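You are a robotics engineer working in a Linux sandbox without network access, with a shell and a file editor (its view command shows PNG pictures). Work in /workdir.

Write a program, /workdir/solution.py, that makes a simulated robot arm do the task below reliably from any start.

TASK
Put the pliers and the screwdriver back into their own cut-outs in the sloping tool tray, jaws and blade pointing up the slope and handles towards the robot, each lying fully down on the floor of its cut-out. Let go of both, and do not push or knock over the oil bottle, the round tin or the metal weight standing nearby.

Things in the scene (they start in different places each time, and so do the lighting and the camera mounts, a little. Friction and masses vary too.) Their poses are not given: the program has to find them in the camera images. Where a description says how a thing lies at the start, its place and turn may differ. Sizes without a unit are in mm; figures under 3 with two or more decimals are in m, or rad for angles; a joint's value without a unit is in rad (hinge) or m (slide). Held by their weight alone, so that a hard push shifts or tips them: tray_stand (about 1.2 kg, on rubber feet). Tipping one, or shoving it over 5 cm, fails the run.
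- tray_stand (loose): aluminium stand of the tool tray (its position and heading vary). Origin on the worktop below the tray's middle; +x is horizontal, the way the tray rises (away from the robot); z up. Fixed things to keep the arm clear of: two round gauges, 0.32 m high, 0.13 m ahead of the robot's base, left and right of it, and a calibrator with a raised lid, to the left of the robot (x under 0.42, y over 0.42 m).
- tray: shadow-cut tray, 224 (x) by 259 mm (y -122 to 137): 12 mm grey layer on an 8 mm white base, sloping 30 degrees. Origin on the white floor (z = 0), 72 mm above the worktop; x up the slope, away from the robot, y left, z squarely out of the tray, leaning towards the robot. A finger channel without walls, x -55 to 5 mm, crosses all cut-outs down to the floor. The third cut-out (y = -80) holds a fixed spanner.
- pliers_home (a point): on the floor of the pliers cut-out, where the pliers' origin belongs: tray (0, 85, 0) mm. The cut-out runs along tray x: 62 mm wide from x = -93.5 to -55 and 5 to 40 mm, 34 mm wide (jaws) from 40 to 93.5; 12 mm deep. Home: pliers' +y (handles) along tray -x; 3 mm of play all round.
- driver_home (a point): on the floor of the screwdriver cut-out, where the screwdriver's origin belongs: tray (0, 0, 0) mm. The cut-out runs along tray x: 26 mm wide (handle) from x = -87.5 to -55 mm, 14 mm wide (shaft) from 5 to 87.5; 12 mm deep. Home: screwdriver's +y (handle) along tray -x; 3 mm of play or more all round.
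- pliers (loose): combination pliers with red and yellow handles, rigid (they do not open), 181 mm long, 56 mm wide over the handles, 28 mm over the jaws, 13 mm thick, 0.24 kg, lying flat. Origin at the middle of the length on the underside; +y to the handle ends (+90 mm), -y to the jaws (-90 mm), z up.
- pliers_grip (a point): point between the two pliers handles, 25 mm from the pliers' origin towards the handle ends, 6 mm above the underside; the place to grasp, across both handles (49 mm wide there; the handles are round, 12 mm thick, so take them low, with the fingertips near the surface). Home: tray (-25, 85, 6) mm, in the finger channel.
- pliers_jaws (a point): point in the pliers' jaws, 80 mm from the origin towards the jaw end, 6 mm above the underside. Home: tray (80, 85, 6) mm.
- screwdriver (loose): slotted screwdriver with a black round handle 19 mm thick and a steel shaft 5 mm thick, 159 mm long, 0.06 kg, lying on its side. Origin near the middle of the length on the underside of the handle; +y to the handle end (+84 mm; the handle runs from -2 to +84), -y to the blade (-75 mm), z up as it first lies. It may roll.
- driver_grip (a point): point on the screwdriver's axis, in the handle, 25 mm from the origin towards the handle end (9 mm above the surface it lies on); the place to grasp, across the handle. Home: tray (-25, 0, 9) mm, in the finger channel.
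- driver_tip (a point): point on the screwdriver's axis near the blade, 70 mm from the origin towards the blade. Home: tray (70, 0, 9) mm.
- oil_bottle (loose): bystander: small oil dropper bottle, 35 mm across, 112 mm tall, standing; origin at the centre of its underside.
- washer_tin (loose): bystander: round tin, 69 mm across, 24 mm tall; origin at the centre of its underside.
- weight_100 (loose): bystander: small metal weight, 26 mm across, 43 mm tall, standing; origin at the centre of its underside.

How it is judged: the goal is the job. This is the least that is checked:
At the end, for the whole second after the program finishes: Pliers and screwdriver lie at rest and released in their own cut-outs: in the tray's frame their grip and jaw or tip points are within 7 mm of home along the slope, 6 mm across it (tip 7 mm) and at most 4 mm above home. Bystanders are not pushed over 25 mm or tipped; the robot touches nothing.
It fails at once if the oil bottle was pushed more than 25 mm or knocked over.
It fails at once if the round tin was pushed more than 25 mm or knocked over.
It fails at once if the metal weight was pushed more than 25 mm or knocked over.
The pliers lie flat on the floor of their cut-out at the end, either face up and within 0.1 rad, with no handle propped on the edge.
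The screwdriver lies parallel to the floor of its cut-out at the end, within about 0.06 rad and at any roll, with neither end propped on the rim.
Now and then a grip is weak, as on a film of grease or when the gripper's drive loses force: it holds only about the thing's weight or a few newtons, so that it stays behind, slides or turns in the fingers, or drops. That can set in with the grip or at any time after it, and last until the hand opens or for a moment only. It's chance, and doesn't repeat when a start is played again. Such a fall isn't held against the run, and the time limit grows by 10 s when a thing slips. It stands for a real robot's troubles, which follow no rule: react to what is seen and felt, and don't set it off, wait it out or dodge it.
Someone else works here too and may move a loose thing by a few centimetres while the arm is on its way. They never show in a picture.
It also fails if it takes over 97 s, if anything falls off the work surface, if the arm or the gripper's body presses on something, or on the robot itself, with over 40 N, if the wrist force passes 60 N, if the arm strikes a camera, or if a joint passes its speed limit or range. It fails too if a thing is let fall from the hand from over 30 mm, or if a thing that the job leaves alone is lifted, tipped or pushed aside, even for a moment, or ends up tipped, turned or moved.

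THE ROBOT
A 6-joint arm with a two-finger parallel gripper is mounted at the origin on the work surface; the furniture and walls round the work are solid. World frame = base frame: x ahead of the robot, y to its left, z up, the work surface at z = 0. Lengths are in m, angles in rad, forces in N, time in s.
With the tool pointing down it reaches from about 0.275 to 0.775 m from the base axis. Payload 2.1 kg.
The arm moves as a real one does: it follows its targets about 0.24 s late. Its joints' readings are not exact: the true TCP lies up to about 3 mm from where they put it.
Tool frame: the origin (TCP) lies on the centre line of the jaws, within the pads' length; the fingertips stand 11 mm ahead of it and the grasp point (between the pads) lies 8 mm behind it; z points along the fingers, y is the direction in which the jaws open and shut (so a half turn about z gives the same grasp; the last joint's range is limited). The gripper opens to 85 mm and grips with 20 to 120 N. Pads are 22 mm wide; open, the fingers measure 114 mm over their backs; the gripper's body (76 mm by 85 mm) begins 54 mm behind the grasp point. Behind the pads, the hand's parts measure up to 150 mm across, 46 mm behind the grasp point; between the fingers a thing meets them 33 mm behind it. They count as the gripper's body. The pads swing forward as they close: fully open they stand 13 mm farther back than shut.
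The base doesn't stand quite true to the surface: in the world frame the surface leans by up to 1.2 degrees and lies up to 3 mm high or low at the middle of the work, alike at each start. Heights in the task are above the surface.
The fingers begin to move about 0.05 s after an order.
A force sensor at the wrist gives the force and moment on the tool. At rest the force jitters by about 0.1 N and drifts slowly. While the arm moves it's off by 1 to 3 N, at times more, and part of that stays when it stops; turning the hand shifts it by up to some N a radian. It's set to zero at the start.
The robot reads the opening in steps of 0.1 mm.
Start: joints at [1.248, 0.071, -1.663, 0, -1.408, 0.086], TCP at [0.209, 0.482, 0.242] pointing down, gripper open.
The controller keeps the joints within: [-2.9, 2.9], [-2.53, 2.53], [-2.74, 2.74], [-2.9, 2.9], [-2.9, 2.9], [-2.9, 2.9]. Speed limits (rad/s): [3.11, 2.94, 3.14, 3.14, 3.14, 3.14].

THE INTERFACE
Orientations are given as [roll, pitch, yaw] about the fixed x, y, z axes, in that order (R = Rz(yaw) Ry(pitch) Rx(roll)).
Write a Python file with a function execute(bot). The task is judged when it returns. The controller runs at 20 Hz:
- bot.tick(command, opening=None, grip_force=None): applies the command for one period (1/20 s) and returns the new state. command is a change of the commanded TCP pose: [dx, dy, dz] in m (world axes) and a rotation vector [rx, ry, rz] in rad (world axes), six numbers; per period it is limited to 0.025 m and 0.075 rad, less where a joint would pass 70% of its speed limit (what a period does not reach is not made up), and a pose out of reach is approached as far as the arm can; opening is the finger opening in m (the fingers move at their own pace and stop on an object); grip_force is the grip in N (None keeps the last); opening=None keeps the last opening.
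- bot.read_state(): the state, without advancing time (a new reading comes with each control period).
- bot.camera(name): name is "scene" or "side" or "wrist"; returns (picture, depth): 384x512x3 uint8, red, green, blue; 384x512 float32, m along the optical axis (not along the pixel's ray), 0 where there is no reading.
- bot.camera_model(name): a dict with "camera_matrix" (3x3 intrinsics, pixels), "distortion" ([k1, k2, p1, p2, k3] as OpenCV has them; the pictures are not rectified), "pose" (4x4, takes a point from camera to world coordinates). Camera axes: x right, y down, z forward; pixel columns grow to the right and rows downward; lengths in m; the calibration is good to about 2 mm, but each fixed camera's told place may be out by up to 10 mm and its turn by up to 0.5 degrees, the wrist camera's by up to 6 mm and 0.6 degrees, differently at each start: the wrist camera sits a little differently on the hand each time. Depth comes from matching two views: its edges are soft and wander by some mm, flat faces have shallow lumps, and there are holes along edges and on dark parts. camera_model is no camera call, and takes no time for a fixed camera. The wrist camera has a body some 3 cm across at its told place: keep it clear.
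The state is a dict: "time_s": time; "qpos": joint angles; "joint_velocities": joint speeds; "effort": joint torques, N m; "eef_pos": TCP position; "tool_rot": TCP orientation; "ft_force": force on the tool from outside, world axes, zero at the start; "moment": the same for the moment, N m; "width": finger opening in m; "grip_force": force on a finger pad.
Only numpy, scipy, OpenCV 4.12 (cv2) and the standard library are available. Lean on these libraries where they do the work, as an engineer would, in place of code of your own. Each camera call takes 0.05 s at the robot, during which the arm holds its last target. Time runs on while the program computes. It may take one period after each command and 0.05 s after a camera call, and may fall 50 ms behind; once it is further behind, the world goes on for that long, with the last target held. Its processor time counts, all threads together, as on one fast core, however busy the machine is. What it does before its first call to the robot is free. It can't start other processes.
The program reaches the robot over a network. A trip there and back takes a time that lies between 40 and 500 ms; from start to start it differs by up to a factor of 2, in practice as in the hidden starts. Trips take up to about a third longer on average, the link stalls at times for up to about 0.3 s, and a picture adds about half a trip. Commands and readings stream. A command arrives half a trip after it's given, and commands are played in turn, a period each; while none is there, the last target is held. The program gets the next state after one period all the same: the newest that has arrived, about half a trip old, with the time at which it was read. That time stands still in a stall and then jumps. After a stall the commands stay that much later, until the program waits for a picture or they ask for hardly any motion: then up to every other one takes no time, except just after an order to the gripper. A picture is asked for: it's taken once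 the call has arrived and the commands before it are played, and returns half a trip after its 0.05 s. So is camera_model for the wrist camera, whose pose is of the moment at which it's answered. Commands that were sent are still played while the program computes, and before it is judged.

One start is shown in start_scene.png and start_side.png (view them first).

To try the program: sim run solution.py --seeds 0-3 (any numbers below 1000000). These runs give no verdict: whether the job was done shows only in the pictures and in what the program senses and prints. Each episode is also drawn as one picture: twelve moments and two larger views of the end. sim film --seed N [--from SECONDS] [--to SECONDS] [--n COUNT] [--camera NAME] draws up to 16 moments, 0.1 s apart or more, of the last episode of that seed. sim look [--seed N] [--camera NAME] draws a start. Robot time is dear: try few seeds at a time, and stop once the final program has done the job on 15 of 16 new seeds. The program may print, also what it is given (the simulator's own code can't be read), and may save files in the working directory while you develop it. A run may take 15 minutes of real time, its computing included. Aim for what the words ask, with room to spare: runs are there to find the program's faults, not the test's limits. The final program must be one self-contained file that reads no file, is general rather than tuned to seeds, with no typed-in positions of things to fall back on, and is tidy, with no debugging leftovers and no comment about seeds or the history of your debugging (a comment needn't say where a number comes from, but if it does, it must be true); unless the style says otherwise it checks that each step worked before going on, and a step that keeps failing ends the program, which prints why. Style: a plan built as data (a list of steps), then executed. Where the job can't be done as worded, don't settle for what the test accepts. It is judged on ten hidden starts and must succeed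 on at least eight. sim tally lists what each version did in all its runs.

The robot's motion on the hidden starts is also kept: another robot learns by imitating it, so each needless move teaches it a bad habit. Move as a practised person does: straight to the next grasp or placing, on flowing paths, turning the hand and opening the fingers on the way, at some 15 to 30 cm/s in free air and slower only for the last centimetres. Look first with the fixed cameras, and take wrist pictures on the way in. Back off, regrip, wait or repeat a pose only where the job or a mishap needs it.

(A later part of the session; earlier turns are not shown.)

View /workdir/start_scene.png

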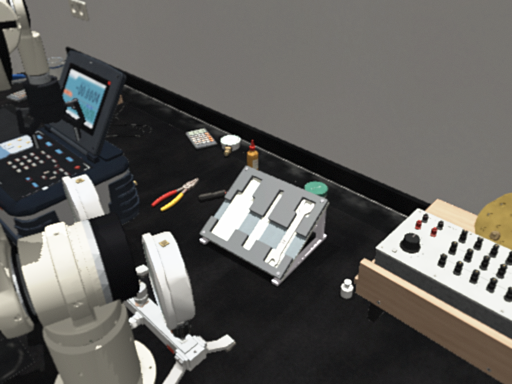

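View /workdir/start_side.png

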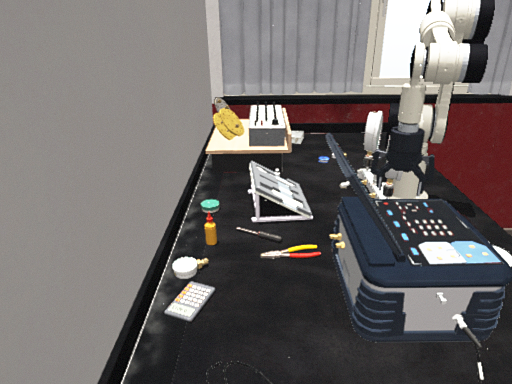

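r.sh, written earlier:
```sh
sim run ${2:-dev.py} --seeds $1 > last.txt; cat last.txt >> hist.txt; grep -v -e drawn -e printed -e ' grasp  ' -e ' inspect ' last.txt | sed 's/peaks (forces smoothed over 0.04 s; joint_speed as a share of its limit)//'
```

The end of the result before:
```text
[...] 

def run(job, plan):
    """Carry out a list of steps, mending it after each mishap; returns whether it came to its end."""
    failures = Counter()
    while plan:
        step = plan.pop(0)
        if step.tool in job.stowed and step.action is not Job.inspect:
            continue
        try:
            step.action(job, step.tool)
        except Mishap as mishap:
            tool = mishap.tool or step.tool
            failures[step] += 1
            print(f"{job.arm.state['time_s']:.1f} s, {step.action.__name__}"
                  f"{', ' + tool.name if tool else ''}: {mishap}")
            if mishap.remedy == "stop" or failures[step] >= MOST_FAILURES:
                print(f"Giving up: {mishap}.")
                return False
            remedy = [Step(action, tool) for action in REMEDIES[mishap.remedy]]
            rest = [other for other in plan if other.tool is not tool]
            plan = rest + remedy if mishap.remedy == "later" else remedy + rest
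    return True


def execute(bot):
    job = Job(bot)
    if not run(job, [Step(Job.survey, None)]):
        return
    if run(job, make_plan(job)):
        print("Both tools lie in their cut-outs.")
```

```bash
cd /workdir && sed -i "s/r'(?m)^seed '/r'(?m)^seed (?=\\\\d+:)'/" fe.py && grep -n "re.split" fe.py | cut -c1-120; python3 fe.py 2>&1 | tail -30; python3 pt.py 2>&1 | tail
```

```text
7:for blk in re.split(r'(?m)^seed (?=\d+:)',open('hist.txt').read())[1:]:
{4: ('scr', 130), 5: ('pli', 29), 6: ('pli', 105), 7: ('scr', 63), 8: ('pli', 47), 9: ('pli', 159), 10: ('scr', 118), 11: ('pli', 74), 12: ('scr', 61), 13: ('scr', 72), 14: ('pli', 47), 15: ('pli', 88), 16: ('scr', 68), 17: ('pli', 73), 18: ('pli', 97), 19: ('pli', 29), 20: ('pli', 147)}
[(('pli', 'ok'), 219), (('pli', 'one'), 28), (('scr', 'ok'), 250), (('scr', 'reloc'), 3)] [0.00287385 0.01734174 0.31790306]
Counter({'seats': 248, 'reloc': 5}) [0.0759269  0.10853302 0.14553786]
[[0.00958172 0.12       0.02483556]
 [0.01673215 1.         0.11085581]
 [0.02579547 1.17418348 0.13339894]
 [0.06324957 1.73545313 0.27703717]
 [0.17305187 2.08994125 0.36163753]]
```

```bash
cd /workdir && sh r.sh 19
```

```text
seed 19: ran (37.55 s, 1.23 s of it while the program computed)
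  : {'wrist_N': 9.9, 'joint_speed': 0.36}
    log 28
        0.0 survey    tray [464.8 101.9  -9.3] pliers [502.  288.9 -10. ] screwdriver [538.  417.9  -0. ] bottle [0.752 0.294] mount [ 82.8   1.5 131.6]
        1.5 approach pli at [490.4 286.5  -2.7 -11.5   0.2  -0.7] grip [-37.   13.9  14.   -0. ] 0.026 | F 2 room 21(1)
        7.0 close    pli w 14.3 g 50 | F 8 room 32(1)
        7.5 carry    pli moved [ 0. -0.  0. -0.  0. -0.] tray [464.8 101.9  72.   -9.3 -30.    0. ] w 5.3 g 0 | F 10 room 31(1)
    8.2 s, carry, pliers: it slipped in the fingers
        8.2 lower    pli  | F 2 room 29(1)
        8.6 find     pli at [488.4 288.7  -2.2  -8.4   0.2  -0.7] grip [-37.   13.9  14.   -0. ] 0.026 | F 1 room 34(1)
        9.9 approach pli at [488.8 288.7  -2.7  -8.3   0.3  -0.8] grip [-37.   13.9  14.   -0. ] 0.026 | F 1 room 34(1)
       13.1 close    pli w 14.4 g 47 | F 10 room 28(1)
       13.5 carry    pli moved [ 0. -0.  0. -0.  0. -0.] tray [464.8 101.9  72.   -9.3 -30.    0. ] w 0.3 g 0 | F 12 room 25(1)
    14.3 s, carry, pliers: it slipped in the fingers
       14.3 lower    pli  | F 2 room 26(1)
       14.7 find     pli at [480.4 286.7  -2.2   9.1   0.5  -0.6] grip [-37.   13.9  14.   -0. ] 0.026 | F 2 room 46(1)
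       16.1 approach pli at [481.1 286.7  -2.5   9.    0.4  -0.6] grip [-36.3  14.4  18.   -0. ] 0.026 | F 1 room 34(1)
       19.6 close    pli w 14.2 g 50 | F 8 room 28(1)
       20.0 carry    pli moved [-1.7  2.4 -1.  -0.1  0.9  0.2] tray [474.5  95.   72.3 -10.9 -29.8  -0.4] w 14.1 g 49 | F 12 room 24(1)
       22.7 seat     pli  | F 1 room 80(1)
       23.9 let_go   pli  | F 3 room 79(1)
            home? pli [-5.1 -1.  -0.6 -1.6  0.4 -0.2] True
       25.5 approach scr at [529.  413.2  -4.8   1.5   0.4  -0.7] grip [-23.1  15.   18.    0. ] 0.04 | F 2 room 28(1)
       29.6 close    scr w 17.5 g 38 | F 7 room 27(1)
       30.1 carry    scr moved [-0.6 -0.4 -0.  -0.3 -0.2 -0.1] tray [476.1  94.5  72.7 -10.8 -29.8  -0.5] w 17.5 g 35 | F 10 room 27(1)
       33.2 seat     scr  | F 1 room 98(2)
       34.3 let_go   scr  | F 1 room 98(2)
            home? scr [-5.   0.2 -0.3  1.  -0.2  0. ] True
            home? pli [-4.4 -1.  -0.6 -1.5  0.4 -0.3] True
    Both tools lie in their cut-outs.
1 run
```

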